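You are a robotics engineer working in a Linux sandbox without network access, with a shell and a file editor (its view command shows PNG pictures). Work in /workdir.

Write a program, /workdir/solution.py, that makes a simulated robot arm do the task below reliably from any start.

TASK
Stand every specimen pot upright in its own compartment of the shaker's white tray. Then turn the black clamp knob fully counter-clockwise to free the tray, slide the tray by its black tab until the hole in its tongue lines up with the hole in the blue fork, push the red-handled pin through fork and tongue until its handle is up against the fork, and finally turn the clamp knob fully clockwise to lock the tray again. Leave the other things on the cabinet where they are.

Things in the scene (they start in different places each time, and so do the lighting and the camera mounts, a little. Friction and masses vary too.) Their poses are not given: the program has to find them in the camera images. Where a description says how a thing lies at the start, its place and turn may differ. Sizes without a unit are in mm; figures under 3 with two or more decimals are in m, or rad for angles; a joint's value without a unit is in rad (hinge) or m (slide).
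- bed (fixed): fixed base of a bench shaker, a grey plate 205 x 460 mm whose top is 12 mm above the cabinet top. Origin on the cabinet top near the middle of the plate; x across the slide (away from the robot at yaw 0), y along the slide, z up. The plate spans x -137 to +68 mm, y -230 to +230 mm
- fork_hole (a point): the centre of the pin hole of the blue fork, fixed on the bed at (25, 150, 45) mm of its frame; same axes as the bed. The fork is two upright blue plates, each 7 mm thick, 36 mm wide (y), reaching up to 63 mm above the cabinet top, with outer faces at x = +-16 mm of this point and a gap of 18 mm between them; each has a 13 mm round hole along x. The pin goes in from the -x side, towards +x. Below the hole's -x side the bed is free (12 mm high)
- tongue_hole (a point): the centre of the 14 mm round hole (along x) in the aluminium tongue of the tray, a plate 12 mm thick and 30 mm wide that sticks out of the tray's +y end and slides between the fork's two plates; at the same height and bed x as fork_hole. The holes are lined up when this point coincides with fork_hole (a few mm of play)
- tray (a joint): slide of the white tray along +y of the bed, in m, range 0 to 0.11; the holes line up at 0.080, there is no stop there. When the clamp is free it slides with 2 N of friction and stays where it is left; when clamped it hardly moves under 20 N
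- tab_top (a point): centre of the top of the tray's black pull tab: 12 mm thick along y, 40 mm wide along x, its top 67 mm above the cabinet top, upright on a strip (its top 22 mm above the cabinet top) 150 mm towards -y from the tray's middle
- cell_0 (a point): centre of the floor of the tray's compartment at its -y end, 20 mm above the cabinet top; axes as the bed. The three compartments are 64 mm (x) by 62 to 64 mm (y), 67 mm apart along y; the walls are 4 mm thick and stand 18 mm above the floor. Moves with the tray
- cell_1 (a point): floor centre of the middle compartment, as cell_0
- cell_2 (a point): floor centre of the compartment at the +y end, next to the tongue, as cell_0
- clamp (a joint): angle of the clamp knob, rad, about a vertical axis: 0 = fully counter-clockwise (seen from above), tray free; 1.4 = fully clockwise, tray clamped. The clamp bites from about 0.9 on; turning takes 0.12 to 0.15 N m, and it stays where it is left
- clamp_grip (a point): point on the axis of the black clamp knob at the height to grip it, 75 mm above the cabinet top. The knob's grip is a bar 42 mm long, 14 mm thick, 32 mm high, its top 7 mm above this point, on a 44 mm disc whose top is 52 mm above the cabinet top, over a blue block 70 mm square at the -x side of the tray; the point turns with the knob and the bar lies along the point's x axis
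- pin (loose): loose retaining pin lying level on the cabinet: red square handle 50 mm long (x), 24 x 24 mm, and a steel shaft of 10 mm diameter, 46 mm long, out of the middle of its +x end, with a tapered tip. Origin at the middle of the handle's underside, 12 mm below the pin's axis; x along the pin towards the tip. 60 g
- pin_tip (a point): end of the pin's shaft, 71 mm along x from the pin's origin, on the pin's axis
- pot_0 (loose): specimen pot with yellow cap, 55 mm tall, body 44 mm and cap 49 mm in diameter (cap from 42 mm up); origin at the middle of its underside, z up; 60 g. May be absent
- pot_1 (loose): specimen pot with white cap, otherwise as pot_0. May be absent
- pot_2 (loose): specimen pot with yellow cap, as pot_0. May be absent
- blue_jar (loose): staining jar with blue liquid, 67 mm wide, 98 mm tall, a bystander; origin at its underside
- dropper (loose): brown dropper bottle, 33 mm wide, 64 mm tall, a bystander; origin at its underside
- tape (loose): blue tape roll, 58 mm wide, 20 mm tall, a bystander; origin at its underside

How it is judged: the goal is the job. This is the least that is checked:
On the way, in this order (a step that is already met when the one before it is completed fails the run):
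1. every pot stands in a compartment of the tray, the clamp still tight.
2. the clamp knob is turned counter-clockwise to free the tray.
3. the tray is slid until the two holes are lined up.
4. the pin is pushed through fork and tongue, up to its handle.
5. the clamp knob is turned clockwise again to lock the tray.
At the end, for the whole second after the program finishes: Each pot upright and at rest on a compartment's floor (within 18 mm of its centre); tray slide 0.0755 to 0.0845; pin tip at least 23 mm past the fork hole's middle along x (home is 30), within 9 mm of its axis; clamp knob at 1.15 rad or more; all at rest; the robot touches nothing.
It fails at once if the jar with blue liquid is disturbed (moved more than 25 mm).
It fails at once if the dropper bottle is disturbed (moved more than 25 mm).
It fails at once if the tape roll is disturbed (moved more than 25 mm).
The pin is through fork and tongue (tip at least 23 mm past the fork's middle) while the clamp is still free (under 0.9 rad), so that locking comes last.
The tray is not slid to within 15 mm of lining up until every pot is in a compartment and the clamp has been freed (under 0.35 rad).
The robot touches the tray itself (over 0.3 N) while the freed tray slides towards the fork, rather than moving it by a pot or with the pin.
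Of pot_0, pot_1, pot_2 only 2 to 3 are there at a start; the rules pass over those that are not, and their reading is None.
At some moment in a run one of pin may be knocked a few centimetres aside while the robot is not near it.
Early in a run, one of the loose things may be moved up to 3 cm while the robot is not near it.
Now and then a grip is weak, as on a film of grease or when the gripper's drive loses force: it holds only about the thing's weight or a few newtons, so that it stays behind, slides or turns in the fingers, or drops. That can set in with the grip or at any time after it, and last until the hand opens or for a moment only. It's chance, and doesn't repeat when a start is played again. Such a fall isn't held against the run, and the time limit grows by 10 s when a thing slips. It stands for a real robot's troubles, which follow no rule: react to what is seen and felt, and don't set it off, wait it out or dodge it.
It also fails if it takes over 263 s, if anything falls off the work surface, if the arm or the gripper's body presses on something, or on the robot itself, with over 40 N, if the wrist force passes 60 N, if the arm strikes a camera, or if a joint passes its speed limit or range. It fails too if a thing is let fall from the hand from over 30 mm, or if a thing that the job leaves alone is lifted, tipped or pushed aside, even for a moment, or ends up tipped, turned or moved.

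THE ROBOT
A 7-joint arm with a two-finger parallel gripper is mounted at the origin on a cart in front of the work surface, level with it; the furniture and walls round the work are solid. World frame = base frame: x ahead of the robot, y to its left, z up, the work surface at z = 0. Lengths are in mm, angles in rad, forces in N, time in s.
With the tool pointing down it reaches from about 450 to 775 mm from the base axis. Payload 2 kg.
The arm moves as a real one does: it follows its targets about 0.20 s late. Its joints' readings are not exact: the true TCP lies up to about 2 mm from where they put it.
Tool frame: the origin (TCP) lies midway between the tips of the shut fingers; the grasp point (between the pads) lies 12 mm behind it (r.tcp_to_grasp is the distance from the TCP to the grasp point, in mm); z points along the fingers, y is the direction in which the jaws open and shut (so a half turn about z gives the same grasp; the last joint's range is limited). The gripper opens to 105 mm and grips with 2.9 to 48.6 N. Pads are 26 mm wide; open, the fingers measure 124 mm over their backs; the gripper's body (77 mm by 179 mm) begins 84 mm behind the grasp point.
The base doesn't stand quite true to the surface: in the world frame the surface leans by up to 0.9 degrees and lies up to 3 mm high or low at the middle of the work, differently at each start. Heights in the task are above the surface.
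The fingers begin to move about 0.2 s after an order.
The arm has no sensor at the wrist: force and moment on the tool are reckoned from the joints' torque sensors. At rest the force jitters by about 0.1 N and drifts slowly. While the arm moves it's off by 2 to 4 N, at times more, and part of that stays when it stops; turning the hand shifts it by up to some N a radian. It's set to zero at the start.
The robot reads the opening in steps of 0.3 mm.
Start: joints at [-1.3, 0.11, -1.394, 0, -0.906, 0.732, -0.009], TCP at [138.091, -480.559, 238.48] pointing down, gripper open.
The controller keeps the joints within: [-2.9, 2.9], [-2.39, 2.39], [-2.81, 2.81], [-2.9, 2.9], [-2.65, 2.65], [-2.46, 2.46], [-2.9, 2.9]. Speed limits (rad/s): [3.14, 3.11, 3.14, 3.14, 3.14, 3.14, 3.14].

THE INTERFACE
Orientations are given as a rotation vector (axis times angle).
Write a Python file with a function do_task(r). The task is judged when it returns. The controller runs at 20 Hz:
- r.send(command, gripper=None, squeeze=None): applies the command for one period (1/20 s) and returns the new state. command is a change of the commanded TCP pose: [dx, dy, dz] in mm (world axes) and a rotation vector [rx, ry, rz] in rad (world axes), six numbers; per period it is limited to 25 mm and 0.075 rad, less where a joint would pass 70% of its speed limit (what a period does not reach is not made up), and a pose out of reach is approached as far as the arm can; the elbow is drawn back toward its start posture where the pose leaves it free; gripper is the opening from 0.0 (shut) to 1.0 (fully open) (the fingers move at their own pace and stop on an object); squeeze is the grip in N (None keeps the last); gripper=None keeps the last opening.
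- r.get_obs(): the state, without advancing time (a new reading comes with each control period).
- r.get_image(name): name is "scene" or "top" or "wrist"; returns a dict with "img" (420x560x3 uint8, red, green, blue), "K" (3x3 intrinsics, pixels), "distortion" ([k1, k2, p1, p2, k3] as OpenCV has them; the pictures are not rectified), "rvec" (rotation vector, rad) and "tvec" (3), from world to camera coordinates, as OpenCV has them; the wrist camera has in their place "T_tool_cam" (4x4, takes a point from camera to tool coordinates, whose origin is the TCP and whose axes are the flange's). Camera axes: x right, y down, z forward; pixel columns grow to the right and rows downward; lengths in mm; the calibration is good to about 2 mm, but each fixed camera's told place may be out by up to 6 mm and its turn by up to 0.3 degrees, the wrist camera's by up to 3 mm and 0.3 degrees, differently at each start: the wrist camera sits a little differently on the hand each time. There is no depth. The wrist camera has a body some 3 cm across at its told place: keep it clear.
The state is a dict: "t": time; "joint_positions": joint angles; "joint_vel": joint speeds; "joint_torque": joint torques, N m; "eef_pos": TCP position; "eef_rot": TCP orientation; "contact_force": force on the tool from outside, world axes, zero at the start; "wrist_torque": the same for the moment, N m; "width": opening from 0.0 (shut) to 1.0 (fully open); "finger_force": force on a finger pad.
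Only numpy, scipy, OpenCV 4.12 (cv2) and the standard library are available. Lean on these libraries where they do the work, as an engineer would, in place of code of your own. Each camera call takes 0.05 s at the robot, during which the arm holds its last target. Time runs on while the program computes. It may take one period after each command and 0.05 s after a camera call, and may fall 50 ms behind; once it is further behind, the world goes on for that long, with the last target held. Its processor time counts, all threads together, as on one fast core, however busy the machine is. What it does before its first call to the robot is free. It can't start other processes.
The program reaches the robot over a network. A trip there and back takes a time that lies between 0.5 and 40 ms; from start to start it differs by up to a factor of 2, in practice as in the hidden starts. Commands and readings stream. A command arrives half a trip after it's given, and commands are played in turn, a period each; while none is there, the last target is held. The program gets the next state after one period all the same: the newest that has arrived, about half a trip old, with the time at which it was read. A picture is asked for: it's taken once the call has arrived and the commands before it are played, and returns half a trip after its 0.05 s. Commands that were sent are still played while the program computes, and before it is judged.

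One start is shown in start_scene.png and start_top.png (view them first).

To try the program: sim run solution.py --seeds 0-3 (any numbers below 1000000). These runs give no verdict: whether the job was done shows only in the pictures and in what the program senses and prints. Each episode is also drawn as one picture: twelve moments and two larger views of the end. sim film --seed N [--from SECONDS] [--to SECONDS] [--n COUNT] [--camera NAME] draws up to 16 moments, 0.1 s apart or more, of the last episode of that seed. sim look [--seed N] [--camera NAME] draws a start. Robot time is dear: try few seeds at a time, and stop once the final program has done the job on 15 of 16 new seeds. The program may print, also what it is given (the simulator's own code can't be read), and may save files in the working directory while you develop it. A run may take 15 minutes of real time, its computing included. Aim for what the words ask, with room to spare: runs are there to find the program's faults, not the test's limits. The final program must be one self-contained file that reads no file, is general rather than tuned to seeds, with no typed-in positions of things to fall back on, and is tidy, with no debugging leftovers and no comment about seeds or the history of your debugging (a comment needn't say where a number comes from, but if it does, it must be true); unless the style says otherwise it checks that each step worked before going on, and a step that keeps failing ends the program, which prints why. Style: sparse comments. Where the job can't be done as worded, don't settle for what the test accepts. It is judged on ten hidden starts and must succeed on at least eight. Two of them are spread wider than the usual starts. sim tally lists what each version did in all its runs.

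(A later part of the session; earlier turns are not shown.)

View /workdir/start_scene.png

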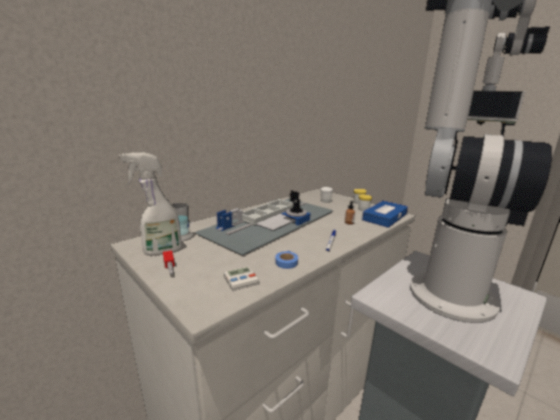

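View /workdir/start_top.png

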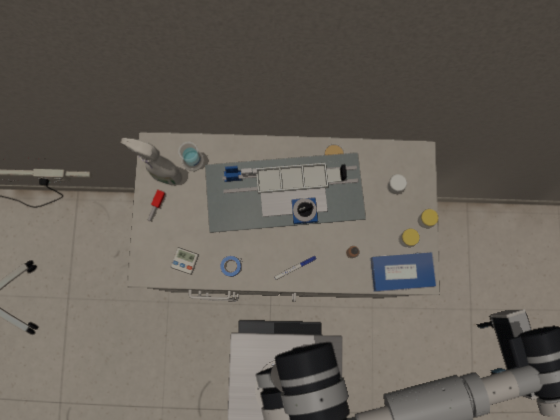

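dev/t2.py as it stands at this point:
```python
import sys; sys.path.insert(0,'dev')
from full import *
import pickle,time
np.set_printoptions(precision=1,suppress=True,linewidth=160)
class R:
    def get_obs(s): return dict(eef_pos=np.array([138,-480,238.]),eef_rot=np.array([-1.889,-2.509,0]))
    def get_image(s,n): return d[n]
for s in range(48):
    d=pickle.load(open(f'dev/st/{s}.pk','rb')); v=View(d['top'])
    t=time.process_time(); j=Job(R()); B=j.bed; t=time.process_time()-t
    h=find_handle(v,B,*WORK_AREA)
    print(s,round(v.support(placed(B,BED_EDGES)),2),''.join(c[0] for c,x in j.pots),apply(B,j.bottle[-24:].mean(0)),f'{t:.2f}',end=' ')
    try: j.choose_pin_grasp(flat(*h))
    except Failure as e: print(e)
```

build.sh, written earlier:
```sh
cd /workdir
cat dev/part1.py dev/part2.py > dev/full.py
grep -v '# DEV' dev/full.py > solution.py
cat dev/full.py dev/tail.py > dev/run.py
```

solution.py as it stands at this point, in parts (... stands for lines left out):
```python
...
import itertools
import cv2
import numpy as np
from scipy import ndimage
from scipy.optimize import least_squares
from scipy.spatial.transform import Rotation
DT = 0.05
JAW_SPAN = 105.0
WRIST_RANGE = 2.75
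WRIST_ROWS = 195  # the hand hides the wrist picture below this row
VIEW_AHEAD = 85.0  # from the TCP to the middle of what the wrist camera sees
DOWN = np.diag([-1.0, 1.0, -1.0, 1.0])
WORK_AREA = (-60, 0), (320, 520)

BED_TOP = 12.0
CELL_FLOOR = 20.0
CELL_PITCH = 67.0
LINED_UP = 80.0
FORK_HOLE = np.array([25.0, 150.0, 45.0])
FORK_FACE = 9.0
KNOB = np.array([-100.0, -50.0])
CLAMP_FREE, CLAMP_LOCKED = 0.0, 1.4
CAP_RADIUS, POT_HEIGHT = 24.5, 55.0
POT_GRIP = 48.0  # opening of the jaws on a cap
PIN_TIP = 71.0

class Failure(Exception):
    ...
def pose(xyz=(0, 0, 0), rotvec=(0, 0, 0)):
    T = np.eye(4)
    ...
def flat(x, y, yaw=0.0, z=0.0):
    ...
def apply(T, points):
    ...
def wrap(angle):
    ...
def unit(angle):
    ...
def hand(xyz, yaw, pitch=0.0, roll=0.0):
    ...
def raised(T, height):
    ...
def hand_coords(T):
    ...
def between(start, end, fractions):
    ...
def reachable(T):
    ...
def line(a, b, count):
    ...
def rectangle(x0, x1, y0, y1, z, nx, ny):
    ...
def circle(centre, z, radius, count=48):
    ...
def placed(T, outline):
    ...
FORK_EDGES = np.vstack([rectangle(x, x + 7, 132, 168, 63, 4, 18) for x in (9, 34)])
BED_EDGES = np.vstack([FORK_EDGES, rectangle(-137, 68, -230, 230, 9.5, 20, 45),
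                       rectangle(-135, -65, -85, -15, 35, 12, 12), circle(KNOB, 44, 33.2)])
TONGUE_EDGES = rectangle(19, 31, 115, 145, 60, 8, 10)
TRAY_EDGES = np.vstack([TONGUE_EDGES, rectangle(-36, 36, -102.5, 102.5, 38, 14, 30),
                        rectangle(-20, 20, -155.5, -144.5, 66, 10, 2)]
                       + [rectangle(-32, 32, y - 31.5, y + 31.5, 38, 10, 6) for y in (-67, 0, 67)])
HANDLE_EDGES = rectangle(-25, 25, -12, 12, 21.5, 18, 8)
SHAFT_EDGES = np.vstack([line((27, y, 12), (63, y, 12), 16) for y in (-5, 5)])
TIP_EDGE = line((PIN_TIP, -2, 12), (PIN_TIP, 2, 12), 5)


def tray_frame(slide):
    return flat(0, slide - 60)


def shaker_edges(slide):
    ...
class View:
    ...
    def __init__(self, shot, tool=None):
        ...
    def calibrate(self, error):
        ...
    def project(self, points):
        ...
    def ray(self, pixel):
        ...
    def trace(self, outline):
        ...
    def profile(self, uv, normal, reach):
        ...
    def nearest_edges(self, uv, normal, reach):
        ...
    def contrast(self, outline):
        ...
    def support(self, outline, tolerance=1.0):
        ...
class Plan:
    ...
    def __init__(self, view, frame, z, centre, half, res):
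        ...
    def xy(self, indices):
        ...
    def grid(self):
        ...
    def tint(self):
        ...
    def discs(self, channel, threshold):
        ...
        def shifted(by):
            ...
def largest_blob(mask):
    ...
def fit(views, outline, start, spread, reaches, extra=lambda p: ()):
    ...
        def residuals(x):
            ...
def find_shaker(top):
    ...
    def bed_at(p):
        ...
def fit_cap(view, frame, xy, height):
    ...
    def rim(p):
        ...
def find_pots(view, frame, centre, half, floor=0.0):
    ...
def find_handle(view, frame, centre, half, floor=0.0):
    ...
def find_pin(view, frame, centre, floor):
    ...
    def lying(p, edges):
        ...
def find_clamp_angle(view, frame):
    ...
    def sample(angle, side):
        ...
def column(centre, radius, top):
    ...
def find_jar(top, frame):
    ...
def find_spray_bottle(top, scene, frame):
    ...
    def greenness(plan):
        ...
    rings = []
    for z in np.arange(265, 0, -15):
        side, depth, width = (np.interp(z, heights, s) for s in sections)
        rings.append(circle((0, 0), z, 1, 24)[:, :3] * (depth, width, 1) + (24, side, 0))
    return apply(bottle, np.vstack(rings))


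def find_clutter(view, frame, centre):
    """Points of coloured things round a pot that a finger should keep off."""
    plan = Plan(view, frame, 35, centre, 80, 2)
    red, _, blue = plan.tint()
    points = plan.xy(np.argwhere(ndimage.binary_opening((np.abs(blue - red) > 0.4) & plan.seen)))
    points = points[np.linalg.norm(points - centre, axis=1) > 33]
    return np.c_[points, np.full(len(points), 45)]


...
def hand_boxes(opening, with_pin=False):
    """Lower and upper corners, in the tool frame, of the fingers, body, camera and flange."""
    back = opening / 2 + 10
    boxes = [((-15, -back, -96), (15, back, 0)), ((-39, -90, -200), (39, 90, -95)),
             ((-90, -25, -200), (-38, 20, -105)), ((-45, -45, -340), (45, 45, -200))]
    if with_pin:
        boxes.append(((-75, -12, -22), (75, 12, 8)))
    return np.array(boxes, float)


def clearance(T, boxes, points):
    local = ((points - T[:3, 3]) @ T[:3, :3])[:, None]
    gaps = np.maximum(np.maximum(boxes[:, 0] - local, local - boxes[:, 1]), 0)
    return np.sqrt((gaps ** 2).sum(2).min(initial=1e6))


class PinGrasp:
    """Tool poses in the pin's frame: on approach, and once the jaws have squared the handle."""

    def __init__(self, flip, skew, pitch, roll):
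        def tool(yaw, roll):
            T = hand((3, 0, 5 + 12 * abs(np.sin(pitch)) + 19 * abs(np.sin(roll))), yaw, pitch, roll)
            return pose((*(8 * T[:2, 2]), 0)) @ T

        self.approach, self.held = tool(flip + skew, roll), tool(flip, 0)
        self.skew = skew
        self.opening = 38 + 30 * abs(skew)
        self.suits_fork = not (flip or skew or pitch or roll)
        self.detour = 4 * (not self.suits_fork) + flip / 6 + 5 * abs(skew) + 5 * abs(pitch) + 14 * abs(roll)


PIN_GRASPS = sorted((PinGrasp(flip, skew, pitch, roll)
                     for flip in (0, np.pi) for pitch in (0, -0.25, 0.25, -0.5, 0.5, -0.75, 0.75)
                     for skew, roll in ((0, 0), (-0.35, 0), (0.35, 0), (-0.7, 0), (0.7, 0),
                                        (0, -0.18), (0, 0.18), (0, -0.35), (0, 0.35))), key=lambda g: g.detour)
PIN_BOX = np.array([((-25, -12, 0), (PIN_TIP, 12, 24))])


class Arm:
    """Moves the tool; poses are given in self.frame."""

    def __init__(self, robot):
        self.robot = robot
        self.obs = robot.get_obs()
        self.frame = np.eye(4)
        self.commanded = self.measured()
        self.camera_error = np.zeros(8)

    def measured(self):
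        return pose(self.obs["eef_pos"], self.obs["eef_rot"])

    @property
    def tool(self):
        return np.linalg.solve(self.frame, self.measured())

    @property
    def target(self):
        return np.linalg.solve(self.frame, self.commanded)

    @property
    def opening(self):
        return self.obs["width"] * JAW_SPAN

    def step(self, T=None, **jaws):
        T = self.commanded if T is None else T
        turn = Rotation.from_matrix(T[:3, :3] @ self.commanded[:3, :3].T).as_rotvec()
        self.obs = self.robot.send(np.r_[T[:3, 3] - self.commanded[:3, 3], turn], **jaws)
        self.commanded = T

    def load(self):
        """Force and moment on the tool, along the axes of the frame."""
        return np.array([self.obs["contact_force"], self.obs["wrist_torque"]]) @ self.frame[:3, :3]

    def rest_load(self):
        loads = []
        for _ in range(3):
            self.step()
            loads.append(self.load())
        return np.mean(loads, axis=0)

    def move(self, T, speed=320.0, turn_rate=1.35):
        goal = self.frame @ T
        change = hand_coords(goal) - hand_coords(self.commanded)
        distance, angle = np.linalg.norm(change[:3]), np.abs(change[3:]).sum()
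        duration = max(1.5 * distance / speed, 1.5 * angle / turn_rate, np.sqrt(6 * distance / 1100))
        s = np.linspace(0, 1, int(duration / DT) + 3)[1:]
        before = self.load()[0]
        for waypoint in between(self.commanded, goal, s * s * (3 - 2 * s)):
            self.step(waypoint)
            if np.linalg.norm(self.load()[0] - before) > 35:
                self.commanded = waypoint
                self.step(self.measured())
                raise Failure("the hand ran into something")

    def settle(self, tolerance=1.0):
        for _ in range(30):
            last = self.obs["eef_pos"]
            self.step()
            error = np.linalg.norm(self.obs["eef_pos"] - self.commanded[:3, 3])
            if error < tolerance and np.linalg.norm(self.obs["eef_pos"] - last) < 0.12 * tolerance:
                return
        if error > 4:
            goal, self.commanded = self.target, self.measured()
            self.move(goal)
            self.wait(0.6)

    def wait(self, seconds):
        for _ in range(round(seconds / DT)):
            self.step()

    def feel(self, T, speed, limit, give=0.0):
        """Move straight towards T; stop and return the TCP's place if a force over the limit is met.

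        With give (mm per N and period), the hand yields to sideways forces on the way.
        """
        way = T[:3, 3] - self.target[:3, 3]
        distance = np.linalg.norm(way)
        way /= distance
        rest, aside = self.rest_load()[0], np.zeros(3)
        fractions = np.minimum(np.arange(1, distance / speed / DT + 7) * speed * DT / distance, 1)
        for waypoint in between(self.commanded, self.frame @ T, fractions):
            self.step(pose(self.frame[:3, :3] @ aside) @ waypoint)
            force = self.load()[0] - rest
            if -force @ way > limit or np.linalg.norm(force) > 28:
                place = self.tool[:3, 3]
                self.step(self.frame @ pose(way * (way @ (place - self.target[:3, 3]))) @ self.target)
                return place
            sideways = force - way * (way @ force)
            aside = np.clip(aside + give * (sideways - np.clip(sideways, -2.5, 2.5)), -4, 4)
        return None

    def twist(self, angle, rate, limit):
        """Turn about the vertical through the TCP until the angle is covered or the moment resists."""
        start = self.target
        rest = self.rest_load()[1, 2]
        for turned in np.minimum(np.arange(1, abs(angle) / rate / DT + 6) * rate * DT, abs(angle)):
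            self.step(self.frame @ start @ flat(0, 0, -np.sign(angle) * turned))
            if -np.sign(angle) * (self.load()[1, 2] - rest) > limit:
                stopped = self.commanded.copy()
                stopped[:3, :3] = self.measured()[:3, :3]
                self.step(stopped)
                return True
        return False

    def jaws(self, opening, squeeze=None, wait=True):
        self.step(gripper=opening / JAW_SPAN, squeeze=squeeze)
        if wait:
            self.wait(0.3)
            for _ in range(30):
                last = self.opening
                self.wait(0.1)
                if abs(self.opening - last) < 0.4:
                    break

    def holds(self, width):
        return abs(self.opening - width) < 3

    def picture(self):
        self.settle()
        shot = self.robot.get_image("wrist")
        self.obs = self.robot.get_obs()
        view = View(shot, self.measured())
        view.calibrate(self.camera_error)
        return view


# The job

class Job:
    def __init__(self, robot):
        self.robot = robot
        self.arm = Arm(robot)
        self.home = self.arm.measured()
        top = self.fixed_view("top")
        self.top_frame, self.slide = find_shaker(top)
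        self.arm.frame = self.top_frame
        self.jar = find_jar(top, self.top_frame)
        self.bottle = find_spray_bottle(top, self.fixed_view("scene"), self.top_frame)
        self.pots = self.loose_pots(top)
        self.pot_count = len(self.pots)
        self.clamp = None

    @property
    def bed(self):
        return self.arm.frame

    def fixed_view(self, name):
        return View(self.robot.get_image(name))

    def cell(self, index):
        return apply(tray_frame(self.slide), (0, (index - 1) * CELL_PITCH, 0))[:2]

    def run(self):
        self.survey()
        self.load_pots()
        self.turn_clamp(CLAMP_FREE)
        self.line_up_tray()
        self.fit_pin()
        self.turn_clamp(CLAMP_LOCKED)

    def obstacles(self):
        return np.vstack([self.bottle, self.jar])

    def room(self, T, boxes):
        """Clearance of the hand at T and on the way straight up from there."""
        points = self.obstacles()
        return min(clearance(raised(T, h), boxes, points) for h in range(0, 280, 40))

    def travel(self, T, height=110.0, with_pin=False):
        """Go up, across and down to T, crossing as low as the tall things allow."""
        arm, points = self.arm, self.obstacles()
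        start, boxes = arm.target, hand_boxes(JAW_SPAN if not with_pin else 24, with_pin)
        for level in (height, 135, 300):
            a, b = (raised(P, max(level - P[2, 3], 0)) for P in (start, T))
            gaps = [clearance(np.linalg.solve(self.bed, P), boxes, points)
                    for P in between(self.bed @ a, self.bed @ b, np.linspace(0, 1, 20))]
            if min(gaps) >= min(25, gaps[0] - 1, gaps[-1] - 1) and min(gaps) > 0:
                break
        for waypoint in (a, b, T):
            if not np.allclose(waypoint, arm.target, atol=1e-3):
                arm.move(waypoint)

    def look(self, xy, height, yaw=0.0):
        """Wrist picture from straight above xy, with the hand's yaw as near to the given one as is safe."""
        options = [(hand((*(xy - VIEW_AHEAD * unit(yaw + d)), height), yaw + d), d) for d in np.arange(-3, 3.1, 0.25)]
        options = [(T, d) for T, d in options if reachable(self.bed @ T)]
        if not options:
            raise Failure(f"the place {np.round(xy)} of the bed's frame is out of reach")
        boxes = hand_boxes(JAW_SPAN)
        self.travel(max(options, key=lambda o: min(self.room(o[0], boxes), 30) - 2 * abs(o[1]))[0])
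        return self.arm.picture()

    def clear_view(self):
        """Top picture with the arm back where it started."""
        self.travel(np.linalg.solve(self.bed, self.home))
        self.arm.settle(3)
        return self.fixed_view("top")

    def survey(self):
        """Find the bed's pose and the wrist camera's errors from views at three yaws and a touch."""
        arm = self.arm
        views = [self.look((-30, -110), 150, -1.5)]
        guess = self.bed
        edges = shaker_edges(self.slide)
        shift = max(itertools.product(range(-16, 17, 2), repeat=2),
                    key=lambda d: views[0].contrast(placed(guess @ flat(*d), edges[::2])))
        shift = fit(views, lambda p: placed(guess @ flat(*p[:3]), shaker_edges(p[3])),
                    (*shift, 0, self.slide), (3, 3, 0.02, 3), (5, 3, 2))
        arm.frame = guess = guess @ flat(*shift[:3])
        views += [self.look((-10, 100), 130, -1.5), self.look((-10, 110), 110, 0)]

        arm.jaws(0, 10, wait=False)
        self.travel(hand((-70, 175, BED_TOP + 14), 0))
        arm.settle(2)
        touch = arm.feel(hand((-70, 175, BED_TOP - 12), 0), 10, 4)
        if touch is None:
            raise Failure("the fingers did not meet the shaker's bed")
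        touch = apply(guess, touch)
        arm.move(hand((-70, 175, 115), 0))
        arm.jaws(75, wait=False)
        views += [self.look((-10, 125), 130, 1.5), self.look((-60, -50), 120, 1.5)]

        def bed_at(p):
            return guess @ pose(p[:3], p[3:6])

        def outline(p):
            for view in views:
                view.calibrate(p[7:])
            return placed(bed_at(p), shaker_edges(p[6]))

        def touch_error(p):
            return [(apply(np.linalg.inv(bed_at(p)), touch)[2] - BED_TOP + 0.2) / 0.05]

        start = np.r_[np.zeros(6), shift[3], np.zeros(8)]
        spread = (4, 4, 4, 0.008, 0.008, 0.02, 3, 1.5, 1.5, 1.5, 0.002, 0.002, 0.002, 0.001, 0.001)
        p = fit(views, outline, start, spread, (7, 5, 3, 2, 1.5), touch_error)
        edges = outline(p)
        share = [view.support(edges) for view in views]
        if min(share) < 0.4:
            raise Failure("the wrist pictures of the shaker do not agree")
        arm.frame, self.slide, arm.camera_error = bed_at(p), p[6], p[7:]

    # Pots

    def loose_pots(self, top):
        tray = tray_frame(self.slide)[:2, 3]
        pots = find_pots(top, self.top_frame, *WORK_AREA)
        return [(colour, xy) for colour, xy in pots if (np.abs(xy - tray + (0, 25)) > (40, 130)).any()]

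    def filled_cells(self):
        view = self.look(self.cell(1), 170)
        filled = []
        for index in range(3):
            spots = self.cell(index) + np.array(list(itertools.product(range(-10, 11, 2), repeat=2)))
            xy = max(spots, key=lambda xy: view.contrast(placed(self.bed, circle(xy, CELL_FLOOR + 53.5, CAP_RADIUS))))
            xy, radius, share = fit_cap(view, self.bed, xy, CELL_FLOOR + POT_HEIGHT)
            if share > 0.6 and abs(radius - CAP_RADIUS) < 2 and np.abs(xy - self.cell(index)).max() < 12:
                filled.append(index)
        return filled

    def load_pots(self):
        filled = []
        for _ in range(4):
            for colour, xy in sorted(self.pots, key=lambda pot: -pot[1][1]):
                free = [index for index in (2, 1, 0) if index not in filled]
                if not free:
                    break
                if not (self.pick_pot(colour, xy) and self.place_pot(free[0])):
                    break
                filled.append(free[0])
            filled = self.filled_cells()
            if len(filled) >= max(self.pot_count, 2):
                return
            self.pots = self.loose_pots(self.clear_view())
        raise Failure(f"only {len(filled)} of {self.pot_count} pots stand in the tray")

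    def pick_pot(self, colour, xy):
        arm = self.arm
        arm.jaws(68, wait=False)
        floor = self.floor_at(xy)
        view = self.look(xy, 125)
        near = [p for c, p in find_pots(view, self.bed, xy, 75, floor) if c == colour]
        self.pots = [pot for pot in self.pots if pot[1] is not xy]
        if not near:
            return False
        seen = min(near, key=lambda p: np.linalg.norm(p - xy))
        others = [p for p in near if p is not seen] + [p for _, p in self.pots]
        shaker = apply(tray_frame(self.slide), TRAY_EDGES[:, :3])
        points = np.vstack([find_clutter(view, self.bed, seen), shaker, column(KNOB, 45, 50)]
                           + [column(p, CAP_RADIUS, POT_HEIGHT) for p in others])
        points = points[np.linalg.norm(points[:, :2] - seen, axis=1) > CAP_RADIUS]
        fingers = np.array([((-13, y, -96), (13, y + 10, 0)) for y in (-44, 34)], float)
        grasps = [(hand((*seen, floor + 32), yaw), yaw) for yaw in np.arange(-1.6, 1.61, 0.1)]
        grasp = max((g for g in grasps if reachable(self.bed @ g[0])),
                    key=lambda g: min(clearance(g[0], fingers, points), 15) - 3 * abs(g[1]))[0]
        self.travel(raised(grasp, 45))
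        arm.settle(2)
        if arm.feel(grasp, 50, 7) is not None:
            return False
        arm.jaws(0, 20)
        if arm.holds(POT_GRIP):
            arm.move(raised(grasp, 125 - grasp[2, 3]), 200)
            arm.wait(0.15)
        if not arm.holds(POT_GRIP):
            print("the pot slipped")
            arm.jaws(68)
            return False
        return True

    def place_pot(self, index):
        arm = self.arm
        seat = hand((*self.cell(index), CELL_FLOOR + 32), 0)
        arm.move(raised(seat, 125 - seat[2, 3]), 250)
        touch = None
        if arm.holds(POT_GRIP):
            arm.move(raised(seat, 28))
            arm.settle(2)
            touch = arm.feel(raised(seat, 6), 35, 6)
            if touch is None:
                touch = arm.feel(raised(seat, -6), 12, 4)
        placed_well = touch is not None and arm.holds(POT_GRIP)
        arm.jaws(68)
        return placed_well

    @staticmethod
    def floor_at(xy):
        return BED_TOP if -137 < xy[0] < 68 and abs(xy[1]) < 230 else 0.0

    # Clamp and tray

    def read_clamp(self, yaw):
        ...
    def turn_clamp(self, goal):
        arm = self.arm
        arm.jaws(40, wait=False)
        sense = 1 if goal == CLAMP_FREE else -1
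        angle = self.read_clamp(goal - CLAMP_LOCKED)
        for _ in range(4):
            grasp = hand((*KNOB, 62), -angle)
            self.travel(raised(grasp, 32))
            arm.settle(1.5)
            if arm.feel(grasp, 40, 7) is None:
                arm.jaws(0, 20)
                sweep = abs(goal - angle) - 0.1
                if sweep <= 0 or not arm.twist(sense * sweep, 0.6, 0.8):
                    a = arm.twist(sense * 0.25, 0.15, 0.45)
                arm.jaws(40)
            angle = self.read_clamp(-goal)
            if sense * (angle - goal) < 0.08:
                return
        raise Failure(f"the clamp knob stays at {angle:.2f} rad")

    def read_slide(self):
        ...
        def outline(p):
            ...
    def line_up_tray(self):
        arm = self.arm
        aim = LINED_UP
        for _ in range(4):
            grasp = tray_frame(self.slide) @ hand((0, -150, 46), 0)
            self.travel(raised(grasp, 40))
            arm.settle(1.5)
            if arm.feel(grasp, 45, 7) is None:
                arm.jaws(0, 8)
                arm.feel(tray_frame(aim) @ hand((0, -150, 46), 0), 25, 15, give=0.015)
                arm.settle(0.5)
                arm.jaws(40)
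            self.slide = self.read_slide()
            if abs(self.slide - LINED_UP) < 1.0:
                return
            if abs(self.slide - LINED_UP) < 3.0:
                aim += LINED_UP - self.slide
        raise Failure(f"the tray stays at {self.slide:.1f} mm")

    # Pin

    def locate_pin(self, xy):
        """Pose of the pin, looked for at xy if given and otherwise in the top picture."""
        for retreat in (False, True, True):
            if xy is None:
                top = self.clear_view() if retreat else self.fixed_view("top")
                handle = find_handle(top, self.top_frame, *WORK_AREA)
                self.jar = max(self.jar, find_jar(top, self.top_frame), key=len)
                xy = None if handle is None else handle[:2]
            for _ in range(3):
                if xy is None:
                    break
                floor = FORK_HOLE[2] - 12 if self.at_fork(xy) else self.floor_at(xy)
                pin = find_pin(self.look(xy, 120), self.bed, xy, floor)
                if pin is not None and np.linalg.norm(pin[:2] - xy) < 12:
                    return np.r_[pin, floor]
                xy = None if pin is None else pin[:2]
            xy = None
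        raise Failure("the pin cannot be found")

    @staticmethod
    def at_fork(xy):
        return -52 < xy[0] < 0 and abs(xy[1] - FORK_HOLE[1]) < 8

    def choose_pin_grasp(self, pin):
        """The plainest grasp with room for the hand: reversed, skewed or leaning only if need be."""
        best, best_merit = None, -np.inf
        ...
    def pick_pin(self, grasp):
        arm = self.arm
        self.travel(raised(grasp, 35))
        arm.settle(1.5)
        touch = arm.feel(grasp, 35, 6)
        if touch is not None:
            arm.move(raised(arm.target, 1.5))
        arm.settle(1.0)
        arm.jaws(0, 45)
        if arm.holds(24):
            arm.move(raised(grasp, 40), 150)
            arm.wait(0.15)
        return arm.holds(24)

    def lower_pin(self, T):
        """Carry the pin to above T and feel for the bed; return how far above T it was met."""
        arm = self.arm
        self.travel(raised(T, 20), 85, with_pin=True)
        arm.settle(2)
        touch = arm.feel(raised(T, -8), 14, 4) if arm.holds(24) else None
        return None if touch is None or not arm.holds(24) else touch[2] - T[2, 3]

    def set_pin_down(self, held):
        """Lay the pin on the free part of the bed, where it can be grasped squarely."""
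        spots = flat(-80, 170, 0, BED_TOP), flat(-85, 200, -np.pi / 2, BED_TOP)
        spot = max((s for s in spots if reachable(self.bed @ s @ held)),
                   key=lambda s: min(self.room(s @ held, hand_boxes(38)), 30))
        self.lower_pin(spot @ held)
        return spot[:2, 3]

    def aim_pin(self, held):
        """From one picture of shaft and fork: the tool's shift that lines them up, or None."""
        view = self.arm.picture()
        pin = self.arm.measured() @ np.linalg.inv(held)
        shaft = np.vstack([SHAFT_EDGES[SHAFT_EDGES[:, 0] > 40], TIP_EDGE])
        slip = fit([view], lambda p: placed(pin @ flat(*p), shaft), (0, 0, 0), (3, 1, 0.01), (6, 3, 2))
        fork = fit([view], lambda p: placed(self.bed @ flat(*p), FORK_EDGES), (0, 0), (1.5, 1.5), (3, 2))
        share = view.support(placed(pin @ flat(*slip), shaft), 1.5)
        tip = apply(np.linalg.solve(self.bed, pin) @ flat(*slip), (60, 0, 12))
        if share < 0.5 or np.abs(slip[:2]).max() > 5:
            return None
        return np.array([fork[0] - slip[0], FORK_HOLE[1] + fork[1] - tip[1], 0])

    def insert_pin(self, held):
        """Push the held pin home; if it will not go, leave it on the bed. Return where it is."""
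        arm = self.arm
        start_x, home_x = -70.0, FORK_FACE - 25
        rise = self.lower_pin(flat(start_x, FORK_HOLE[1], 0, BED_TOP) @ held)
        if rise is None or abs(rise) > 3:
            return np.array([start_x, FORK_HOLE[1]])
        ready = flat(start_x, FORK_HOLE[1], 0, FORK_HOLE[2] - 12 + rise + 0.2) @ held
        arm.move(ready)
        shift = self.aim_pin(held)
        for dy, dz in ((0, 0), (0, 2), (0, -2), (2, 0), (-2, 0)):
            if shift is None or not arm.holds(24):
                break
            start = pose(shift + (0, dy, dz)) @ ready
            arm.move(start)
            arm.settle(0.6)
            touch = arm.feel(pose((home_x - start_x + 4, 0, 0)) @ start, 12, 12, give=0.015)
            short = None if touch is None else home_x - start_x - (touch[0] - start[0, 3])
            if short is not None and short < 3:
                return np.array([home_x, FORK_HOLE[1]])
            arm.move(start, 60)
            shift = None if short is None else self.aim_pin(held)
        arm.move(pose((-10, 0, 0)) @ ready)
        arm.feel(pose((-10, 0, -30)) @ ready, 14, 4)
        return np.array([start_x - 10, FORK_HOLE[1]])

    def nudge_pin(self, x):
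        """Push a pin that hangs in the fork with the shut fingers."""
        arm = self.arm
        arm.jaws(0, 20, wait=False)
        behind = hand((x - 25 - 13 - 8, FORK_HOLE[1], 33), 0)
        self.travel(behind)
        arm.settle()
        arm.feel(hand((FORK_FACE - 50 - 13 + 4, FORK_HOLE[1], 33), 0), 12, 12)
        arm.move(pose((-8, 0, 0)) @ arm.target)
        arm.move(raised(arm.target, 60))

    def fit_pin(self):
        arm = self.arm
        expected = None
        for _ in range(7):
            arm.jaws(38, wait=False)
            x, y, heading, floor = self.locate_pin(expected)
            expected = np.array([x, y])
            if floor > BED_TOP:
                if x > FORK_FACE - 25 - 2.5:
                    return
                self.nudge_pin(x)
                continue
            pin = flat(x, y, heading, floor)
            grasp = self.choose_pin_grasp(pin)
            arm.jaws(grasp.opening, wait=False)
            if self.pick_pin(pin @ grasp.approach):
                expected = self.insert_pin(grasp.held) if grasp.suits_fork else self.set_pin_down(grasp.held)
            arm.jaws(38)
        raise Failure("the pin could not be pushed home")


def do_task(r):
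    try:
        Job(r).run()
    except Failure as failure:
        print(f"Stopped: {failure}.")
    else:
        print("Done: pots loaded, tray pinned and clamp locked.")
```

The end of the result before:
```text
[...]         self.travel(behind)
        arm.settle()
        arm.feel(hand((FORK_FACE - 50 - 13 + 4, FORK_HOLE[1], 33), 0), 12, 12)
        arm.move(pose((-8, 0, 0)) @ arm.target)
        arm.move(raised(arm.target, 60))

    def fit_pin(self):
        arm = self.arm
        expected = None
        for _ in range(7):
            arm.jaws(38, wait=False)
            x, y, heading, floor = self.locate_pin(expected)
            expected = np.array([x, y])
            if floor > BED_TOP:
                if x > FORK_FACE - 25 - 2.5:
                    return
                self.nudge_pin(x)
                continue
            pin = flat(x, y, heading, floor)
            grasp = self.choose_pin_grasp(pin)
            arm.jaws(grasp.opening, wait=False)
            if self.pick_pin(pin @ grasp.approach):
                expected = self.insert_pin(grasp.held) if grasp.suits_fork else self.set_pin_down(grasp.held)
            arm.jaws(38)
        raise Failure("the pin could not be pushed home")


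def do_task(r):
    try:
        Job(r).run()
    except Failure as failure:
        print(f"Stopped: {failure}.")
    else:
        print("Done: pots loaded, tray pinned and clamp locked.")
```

```bash
cd /workdir; python3 - <<'E'
s=open('dev/part1.py').read()
s=s.replace('''def find_clutter(''','''def find_wall(top, frame):
    """World x, as the top camera has it, of the cabinet's back edge, where the wall begins."""
    plan = Plan(top, np.eye(4), 0, (frame[0, 3] + 200, 0), (120, 350), 2)
    light = np.median(plan.log.mean(2), axis=1)
    return plan.xy((np.diff(light).argmin(), 0))[0]


def find_clutter(''')
open('dev/part1.py','w').write(s)

s=open('dev/part2.py').read()
def sub(a,b,new):
    global s
    i=s.index(a); j=s.index(b,i); s=s[:i]+new+s[j:]
def rep(a,b):
    global s
    assert a in s,a
    s=s.replace(a,b)
rep('fingers, body, camera and flange','fingers, body, bracket, camera and flange')
rep("((-90, -25, -200), (-38, 20, -105)), ((-45, -45, -340), (45, 45, -200))]","((-58, -22, -165), (-38, 22, -103)), ((-87, -24, -198), (-38, 14, -160)),\n             ((-40, -40, -340), (40, 40, -200))]")
rep('''class PinGrasp:''','''def pot_grasp(yaw, pitch):
    """Tool pose in a pot's frame, with the pads on the cap."""
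    return hand((0, 0, 43.5), yaw, pitch) @ pose((0, 0, 11.5))


class PinGrasp:''')
sub('    def move(','    def settle','''    def move(self, T, speed=320.0, unless=lambda: False):
        """Move smoothly to T; break off and return False if the condition comes true."""
        goal = self.frame @ T
        change = hand_coords(goal) - hand_coords(self.commanded)
        distance, angle = np.linalg.norm(change[:3]), np.abs(change[3:]).sum()
        duration = max(1.5 * distance / speed, 1.5 * angle / 1.35, np.sqrt(6 * distance / 1100))
        s = np.linspace(0, 1, int(duration / DT) + 3)[1:]
        before = self.load()[0]
        for waypoint in between(self.commanded, goal, s * s * (3 - 2 * s)):
            self.step(waypoint)
            if np.linalg.norm(self.load()[0] - before) > 30:
                self.step(self.measured())
                raise Failure("the hand ran into something")
            if unless():
                return False
        return True

''')
rep('''    def picture(self):''','''    def lift(self, height, width, squeeze):
        """Close on a thing and lift it. If the grip fails while it is still low, put it back and let go."""
        start = self.target
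        self.jaws(0, squeeze)
        print("  grip", round(self.opening, 1), round(self.obs["finger_force"], 1))  # DEV

        def failing():
            weak = self.obs["finger_force"] < 0.6 * squeeze and self.tool[2, 3] < start[2, 3] + 25
            return weak or not self.holds(width)

        if not failing() and self.move(raised(start, height), 180, failing):
            return True
        print(f"The grip failed at {self.obs['t']:.0f} s.")
        if self.holds(width) and self.target[2, 3] > start[2, 3] + 1:
            self.settle(2)
            self.feel(start, 25, 5)
        return False

    def picture(self):''')
rep('''        self.pots = self.loose_pots(top)
        self.pot_count = len(self.pots)
        self.clamp = None
''','''        self.wall = find_wall(top, self.top_frame)
        self.pots = self.loose_pots(top)
        self.pin_xy = None
''')
sub('    def room(','    def look(','''    def gap(self, T, boxes):
        """Distance of the hand from the tall things and the wall."""
        outward = (self.top_frame @ T)[0]
        reach = outward[3] + (boxes * outward[:3]).max(1).sum(1).max()
        return min(clearance(T, boxes, self.obstacles()), self.wall - reach)

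    def room(self, T, boxes):
        """The least gap at T and on the way straight up from there."""
        return min(self.gap(raised(T, h), boxes) for h in range(0, 280, 40))

    def travel(self, T, height=110.0, with_pin=False):
        """Go up, across and down to T, by the lowest and straightest route that is clear."""
        arm = self.arm
        boxes = hand_boxes(24 if with_pin else 75, with_pin)

        def path(a, b, fractions):
            return [np.linalg.solve(self.bed, P) for P in between(self.bed @ a, self.bed @ b, fractions)]

        best, best_gap = None, -np.inf
        for level, inward in ((height, 0), (135, 0), (135, 80), (300, 0), (300, 80)):
            route = [raised(P, max(level - P[2, 3], 0)) for P in (arm.target, T)]
            if inward:
                route.insert(1, pose((-inward, 0, 0)) @ path(*route, [0.5])[0])
            gaps = [self.gap(P, boxes) for leg in itertools.pairwise(route) for P in path(*leg, np.linspace(0, 1, 16))]
            if min(gaps) > best_gap and (not inward or reachable(self.bed @ route[1])):
                best, best_gap = route, min(gaps)
            if best_gap >= max(min(20, gaps[0] - 2, gaps[-1] - 2), 3):
                break
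        for waypoint in best + [T]:
            if not np.allclose(waypoint, arm.target, atol=1e-3):
                arm.move(waypoint)

''')
sub('    def filled_cells','    @staticmethod\n    def floor_at','''    def filled_cells(self, yaw):
        view = self.look(self.cell(1), 190, yaw)
        filled = []
        for index in range(3):
            spots = self.cell(index) + np.array(list(itertools.product(range(-10, 11, 2), repeat=2)))
            xy = max(spots, key=lambda xy: view.contrast(placed(self.bed, circle(xy, CELL_FLOOR + 53.5, CAP_RADIUS))))
            xy, radius, share = fit_cap(view, self.bed, xy, CELL_FLOOR + POT_HEIGHT)
            print("cell", index, xy - self.cell(index), round(radius, 1), round(share, 2))  # DEV
            if share > 0.58 and abs(radius - CAP_RADIUS) < 2 and np.abs(xy - self.cell(index)).max() < 12:
                filled.append(index)
        return filled

    def load_pots(self):
        count, filled = max(len(self.pots), 2), []
        for attempt in range(6):
            self.pots.sort(key=lambda pot: pot[1][1])
            while self.pots and len(filled) < 3:
                index = max(set(range(3)) - set(filled))
                pitch = self.pick_pot(*self.pots.pop())
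                if pitch is None or not self.place_pot(index, pitch):
                    break
                filled.append(index)
            filled = self.filled_cells(-0.4 if attempt % 2 else 0.0)
            if len(filled) >= count:
                return
            self.pots = self.loose_pots(self.clear_view())
            count = min(max(count, len(filled) + len(self.pots)), 3)
        raise Failure(f"only {len(filled)} of {count} pots stand in the tray")

    def pick_pot(self, colour, xy):
        """Lift a pot by its cap; return the hand's pitch, or None if it is not in the hand."""
        arm = self.arm
        floor = self.floor_at(xy)
        arm.jaws(68, wait=False)
        view = self.look(xy, 125, -np.pi / 2)
        near = [p for c, p in find_pots(view, self.bed, xy, 75, floor) if c == colour]
        print("pot", colour, xy, [p - xy for p in near], round(arm.obs["t"], 1))  # DEV
        xy = min(near + [xy], key=lambda p: 45 if p is xy else np.linalg.norm(p - xy))
        others = [p for p in near if p is not xy] + [p for _, p in self.pots]
        points = np.vstack([find_clutter(view, self.bed, xy), apply(tray_frame(self.slide), TRAY_EDGES[:, :3]),
                            column(KNOB, 45, 50)] + [column(p, CAP_RADIUS, POT_HEIGHT) for p in others])
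        points = points[np.linalg.norm(points[:, :2] - xy, axis=1) > CAP_RADIUS]
        fingers = np.array([((-13, y, -96), (13, y + 10, 0)) for y in (-44, 34)], float)
        pot, boxes = flat(*xy, 0, floor), hand_boxes(68)

        def merit(option):
            T = pot @ pot_grasp(*option)
            if not reachable(self.bed @ T):
                return -np.inf
            room = min(clearance(T, fingers, points), self.gap(T, boxes) - 3, 15)
            return room - 1.5 * abs(option[0] + np.pi / 2) - 10 * abs(option[1])

        option = max(itertools.product(np.arange(-2.8, 1.61, 0.1), (0, -0.3)), key=merit)
        print("  pot grasp", np.array(option), round(merit(option), 1))  # DEV
        if merit(option) == -np.inf:
            raise Failure("a pot is out of reach")
        grasp = pot @ pot_grasp(*option)
        self.travel(raised(grasp, 45))
        arm.settle(2)
        if arm.feel(grasp, 50, 7) is None and arm.lift(120 - grasp[2, 3], POT_GRIP, 20):
            return option[1]
        arm.jaws(68)
        return None

    def place_pot(self, index, pitch):
        """Set the held pot down in a compartment, with the jaws across the row."""
        arm = self.arm
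        seats = [flat(*self.cell(index), 0, CELL_FLOOR) @ pot_grasp(yaw, pitch) for yaw in (-np.pi / 2, np.pi / 2)]
        seat = max(seats, key=lambda T: np.trace(T[:3, :3].T @ arm.target[:3, :3]))
        self.travel(raised(seat, 120 - seat[2, 3]))
        touch = None
        if arm.holds(POT_GRIP):
            arm.move(raised(seat, 28))
            arm.settle(2)
            touch = arm.feel(raised(seat, 6), 35, 6)
            if touch is None:
                touch = arm.feel(raised(seat, -6), 12, 4)
        seated = touch is not None and arm.holds(POT_GRIP)
        print("  place", touch if touch is None else touch - seat[:3, 3], round(arm.opening, 1), round(arm.obs["finger_force"], 1))  # DEV
        if not seated:
            print(f"The pot was lost on the way at {arm.obs['t']:.0f} s.")
        arm.jaws(68)
        return seated

''')
rep('''            arm.settle(1.5)
            if arm.feel(grasp, 45, 7) is None:''','''            arm.settle(1.5)
            self.note_pin_and_jar(self.fixed_view("top"))
            if arm.feel(grasp, 45, 7) is None:''')
sub('    def locate_pin','    @staticmethod\n    def at_fork','''    def note_pin_and_jar(self, top):
        handle, jar = find_handle(top, self.top_frame, *WORK_AREA), find_jar(top, self.top_frame)
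        self.pin_xy = None if handle is None else handle[:2]
        self.jar = jar if len(jar) else self.jar

    def locate_pin(self):
        """Position, heading and underside height of the pin, seen from straight above."""
        for _ in range(5):
            if self.pin_xy is None:
                self.note_pin_and_jar(self.clear_view())
                continue
            xy = self.pin_xy
            floor = FORK_HOLE[2] - 12 if self.at_fork(xy) else self.floor_at(xy)
            pin = find_pin(self.look(xy, 120), self.bed, xy, floor)
            print("pin", xy, pin, floor, round(self.arm.obs["t"], 1))  # DEV
            self.pin_xy = None if pin is None else pin[:2]
            if pin is not None and np.linalg.norm(pin[:2] - xy) < 12:
                return np.r_[pin, floor]
        raise Failure("the pin cannot be found")

''')
sub('        arm.jaws(0, 45)\n','    def lower_pin','''        return arm.lift(45, 24, 45)

''')
sub('    def aim_pin','    def nudge_pin','''    def aim_pin(self, held):
        """From one picture of shaft and fork: the tool's shift that lines them up, or None."""
        view = self.arm.picture()
        pin = self.arm.measured() @ np.linalg.inv(held)
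        shaft = SHAFT_EDGES[SHAFT_EDGES[:, 0] > 40]
        slip = fit([view], lambda p: placed(pin @ flat(0, *p), shaft), (0, 0), (1, 0.01), (4, 3, 2))
        fork = fit([view], lambda p: placed(self.bed @ flat(*p), FORK_EDGES), (0, 0), (1.5, 1.5), (3, 2))
        pin = pin @ flat(0, *slip)
        tip = apply(np.linalg.solve(self.bed, pin), (60, 0, 12))
        print("  aim", slip, fork, round(view.support(placed(pin, shaft), 1.5), 2), tip)  # DEV
        if view.support(placed(pin, shaft), 1.5) < 0.45 or abs(slip[0]) > 3:
            return None
        return np.array([fork[0], FORK_HOLE[1] + fork[1] - tip[1], 0])

    def insert_pin(self, held):
        """Push the held pin home; if it will not go, leave it on the bed. Return where it is."""
        arm = self.arm
        start_x, stroke = PIN_HOME - 58, 58
        rise = self.lower_pin(flat(start_x, FORK_HOLE[1], 0, BED_TOP) @ held)
        if rise is None or abs(rise) > 3:
            return np.array([start_x, FORK_HOLE[1]])
        ready = flat(start_x, FORK_HOLE[1], 0, FORK_HOLE[2] - 12 + rise) @ held
        arm.move(ready)
        shift = self.aim_pin(held)
        for dy, dz in ((0, 0), (0, 2), (0, -2)):
            if shift is None or not arm.holds(24):
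                break
            start = pose(shift + (0, dy, dz)) @ ready
            arm.move(start)
            arm.settle(0.8)
            arm.feel(pose((stroke + 7, 0, 0)) @ start, 13, 8, give=0.015)
            short = stroke - (arm.tool[0, 3] - start[0, 3])
            print("  push", round(short, 2), round(arm.opening, 1), round(arm.obs["finger_force"], 1))  # DEV
            if short < 4 or not arm.holds(24):
                arm.move(pose((arm.tool[0, 3] - arm.target[0, 3] + 1, 0, 0)) @ arm.target)
                return np.array([PIN_HOME, FORK_HOLE[1]])
            arm.move(start, 50)
        arm.move(pose((-8, 0, 0)) @ ready)
        arm.feel(pose((-8, 0, -30)) @ ready, 14, 4)
        return np.array([start_x - 8, FORK_HOLE[1]])

''')
rep("arm.feel(hand((FORK_FACE - 50 - 13 + 4, FORK_HOLE[1], 33), 0), 12, 12)","arm.feel(hand((PIN_HOME - 25 - 13 + 8, FORK_HOLE[1], 33), 0), 12, 8)")
sub('    def fit_pin','\n\ndef do_task','''    def fit_pin(self):
        arm = self.arm
        for _ in range(8):
            arm.jaws(38, wait=False)
            x, y, heading, floor = self.locate_pin()
            if floor > BED_TOP:
                if x > PIN_HOME - 3:
                    return
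                self.nudge_pin(x)
                continue
            pin = flat(x, y, heading, floor)
            grasp = self.choose_pin_grasp(pin)
            arm.jaws(grasp.opening, wait=False)
            if self.pick_pin(pin @ grasp.approach):
                self.pin_xy = self.insert_pin(grasp.held) if grasp.suits_fork else self.set_pin_down(grasp.held)
            arm.jaws(38)
        raise Failure("the pin could not be pushed home")
''')
rep("for dy, dz in ((0, 0), (0, 2), (0, -2)):","for dz in (0, 2, -2):"); rep("(0, dy, dz)","(0, 0, dz)")
open('dev/part2.py','w').write(s)
s=open('dev/part1.py').read()
s=s.replace("FORK_FACE = 9.0","PIN_HOME = -16.0  # x of the handle's middle when it is up against the fork")
s=s.replace("TIP_EDGE = line((PIN_TIP, -2, 12), (PIN_TIP, 2, 12), 5)\n","")
open('dev/part1.py','w').write(s)
E
sh dev/build.sh; grep -n FORK_FACE solution.py; python3 dev/t2.py | cut -c1-110 | head -5; time sim run dev/run.py --seeds 0-2
```

```text
label 295.1 57.9 0 0.89 yyw [611.7 366.6  10. ] 0.92   pin grasp (0, 0, 0, 0) 20.0
label 418.8 80.6 1 0.89 yw [602.3 373.5  10. ] 0.84   pin grasp (3.141592653589793, 0, 0, 0) 20.0
label 216.8 46.0 2 0.86 yyw [612.2 356.   10. ] 0.91   pin grasp (0, 0, 0, 0) 20.0
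label 303.3 53.7 3 0.92 yw [604.  357.8  10. ] 0.95   pin grasp (0, 0, 0, 0) 20.0
label 235.6 7.8 4 0.87 yw [602.  364.1  10. ] 0.93   pin grasp (0, -0.35, -0.5, 0) 20.0
seed 0: ran (134.96 s, 1.68 s of it while the program computed)
  peaks (forces smoothed over 0.04 s; joint_speed as a share of its limit): {'wrist_N': 17.26, 'joint_speed': 0.47}
  printed:
    label 294.2 56.3 survey [ 0.21 -0.06  2.54] [0.48 0.61 0.25] 40.72995299885347 [-1.67 -1.07  0.89] [-0.05  0.17 -0.04 -0.09 -0.02] [0.82 0.95 0.85 0.97 0.87]
    pot yellow [ 124.37 -198.24] [array([ 0.44, -0.66])] 20.8
      pot grasp [-2.6  0. ] -1.5
      grip 47.6 20.0
      place [ 0.07 -0.26 -0.65] 47.6 20.0
    pot yellow [ -62.99 -345.64] [array([-0.15,  0.31])] 35.5
      pot grasp [-1.6  0. ] 15.0
      grip 46.5 15.8
      place [ 0.01  0.01 -3.15] 46.5 20.0
    pot white [  50.45 -395.21] [array([-0.2 , -0.37])] 48.4
      pot grasp [-1.6  0. ] 15.0
      grip 47.9 20.0
      place [ 0.05 -0.3  -0.08] 47.9 20.0
    cell 0 [-0.09  0.98] 24.4 0.94
    cell 1 [-3.04 -1.47] 24.5 0.96
    cell 2 [-1.24 -0.36] 24.9 1.0
    clamp 1.352 63.5
      grip 13.9 19.9
      stop True [-99.06 -50.1   62.63   0.03  -0.    -0.  ] 14.5
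    clamp 0.023 73.2
      grip 11.9 8.0
    slide [-0.02  0.06 78.87] 84.5
      grip 11.9 8.0
    slide [-0.01  0.06 79.72] 94.6
    pin [-178.93  324.67] [-176.45  324.77    2.83] 0.0 96.7
      pin grasp (0, 0, 0, 0) 20.0
      grip 23.8 45.0
      lower [ 0.22 -0.65  1.73] 23.8 45.0
      aim [0.18 0.  ] [ 0.43 -0.29] 1.0 [-13.95 149.91  47.19]
      push -0.69 23.8 45.0
    pin [-16. 150.] [-18.28 149.93   0.01] 33.0 121.4
    clamp -0.0 123.3
      grip 13.9 20.0
      stop True [-99.86 -50.2   62.72  -1.44   0.     0.  ] 14.5
    clamp 1.376 133.6
    Done: pots loaded, tray pinned and clamp locked.
    dev/logs/51336.pk
seed 1: ran (107.22 s, 1.62 s of it while the program computed)
  peaks (forces smoothed over 0.04 s; joint_speed as a share of its limit): {'wrist_N': 16.8, 'joint_speed': 0.47}
  printed:
    label 423.4 80.5 survey [-2.54 -0.06 -0.54] [0.01 1.26 0.32] 12.94332581078447 [ 1.29 -0.46  0.65] [ 0.01  0.07 -0.05 -0.06 -0.04] [0.95 0.97 0.85 0.98 0.95]
    pot white [  99.2  -286.91] [array([-0.04, -2.22])] 21.4
      pot grasp [-2.8  0. ] 10.8
      grip 47.3 20.0
      place [ 0.01 -0.28 -0.59] 47.3 20.0
    pot yellow [ -61.71 -348.98] [array([-1.62, -0.89])] 36.1
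      pot grasp [-1.6  0. ] 15.0
      grip 47.9 20.0
      place [ 0.09 -0.2   0.87] 47.9 20.0
    cell 0 [-9.29  2.64] 25.2 0.31
    cell 1 [-0.29  0.31] 24.3 0.96
    cell 2 [-0.18 -0.46] 24.4 0.98
    clamp 1.349 51.3
      grip 13.9 19.9
      stop True [-99.62 -50.15  62.63   0.03  -0.    -0.  ] 14.2
    clamp 0.012 61.0
      grip 11.9 8.0
    slide [-0.12  0.16 79.1 ] 73.0
    pin [-121.42  374.5 ] [-119.55  375.64    0.48] 0.0 75.1
      pin grasp (0, 0, 0, 0) 20.0
      grip 23.8 45.0
      lower [ 0.05 -0.45  1.17] 23.8 45.0
      aim [-0.12 -0.  ] [ 0.33 -0.21] 1.0 [-14.04 149.57  46.6 ]
      push 0.83 23.8 45.0
    pin [-16. 150.] [-17.83 149.97  -0.  ] 33.0 93.7
    clamp 0.004 95.7
      grip 13.9 20.0
      stop True [-99.99 -50.08  62.64  -1.44  -0.     0.  ] 14.5
    clamp 1.385 105.8
    Done: pots loaded, tray pinned and clamp locked.
    dev/logs/88198.pk
seed 2: ran (141.09 s, 1.75 s of it while the program computed)
  peaks (forces smoothed over 0.04 s; joint_speed as a share of its limit): {'wrist_N': 16.5, 'joint_speed': 0.47}
  printed:
    label 210.8 43.9 survey [ 0.64 -0.03 -0.62] [0.65 0.48 0.41] 29.98823833711277 [-1.58 -0.99 -0.96] [-0.04  0.05 -0.09 -0.03 -0.02] [0.97 0.94 0.88 0.97 0.67]
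    pot white [  81.51 -287.47] [array([2.46, 0.72])] 21.5
      pot grasp [-1.6  0. ] 15.0
      grip 47.1 20.0
    The grip failed at 25 s.
    cell 0 [6.09 5.73] 24.5 0.38
    cell 1 [ 5.52 -6.37] 25.0 0.44
    cell 2 [ 6.51 -2.  ] 24.0 0.38
    pot white [  81.39 -287.61] [array([1.75, 0.54])] 35.9
      pot grasp [-1.6  0. ] 15.0
      grip 47.1 19.9
      place [ 0.08 -0.28 -0.49] 47.1 19.7
    pot yellow [ -74.95 -312.16] [array([1.25, 0.15])] 48.4
      pot grasp [-1.6  0. ] 15.0
      grip 48.5 15.5
      place [ 0.39 -0.25 -0.1 ] 46.5 19.9
    pot yellow [ -55.09 -408.4 ] [array([ 1.4 , -0.23])] 60.8
      pot grasp [-1.6  0. ] 15.0
      grip 47.3 20.0
      place [0.1  0.14 0.78] 47.3 20.0
    cell 0 [-1.37  1.22] 24.8 0.98
    cell 1 [ 1.41 -0.22] 24.1 0.96
    cell 2 [0.03 1.09] 24.3 0.96
    clamp 1.351 75.1
      grip 13.9 20.0
      stop True [-99.02 -50.28  62.63   0.02  -0.    -0.  ] 14.2
    clamp 0.001 84.6
      grip 11.9 8.0
    slide [ 0.02  0.18 78.95] 96.4
      grip 11.9 8.0
    slide [-0.07  0.09 79.87] 106.5
    pin [-227.47  324.78] [-227.17  325.29    0.03] 0.0 108.7
      pin grasp (0, 0, 0, 0) 20.0
      grip 23.8 45.0
      lower [ 0.31 -0.8   2.18] 23.8 45.0
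      aim [0.31 0.  ] [0.21 0.01] 1.0 [-13.97 149.99  47.52]
      push 1.13 23.8 45.0
    pin [-16. 150.] [-18.67 150.02  -0.  ] 33.0 127.3
    clamp 0.003 129.1
      grip 13.9 20.0
      stop True [-99.6  -50.02  62.67  -1.44   0.     0.  ] 14.5
    clamp 1.405 139.7
    Done: pots loaded, tray pinned and clamp locked.
    dev/logs/85454.pk
seed 0 drawn, picture: /workdir/pics/film_57_0.png
seed 1 drawn, picture: /workdir/pics/film_57_1.png
seed 2 drawn, picture: /workdir/pics/film_57_2.png
3 run

real	2m43.022s
user	0m0.026s
sys	0m0.013s
```

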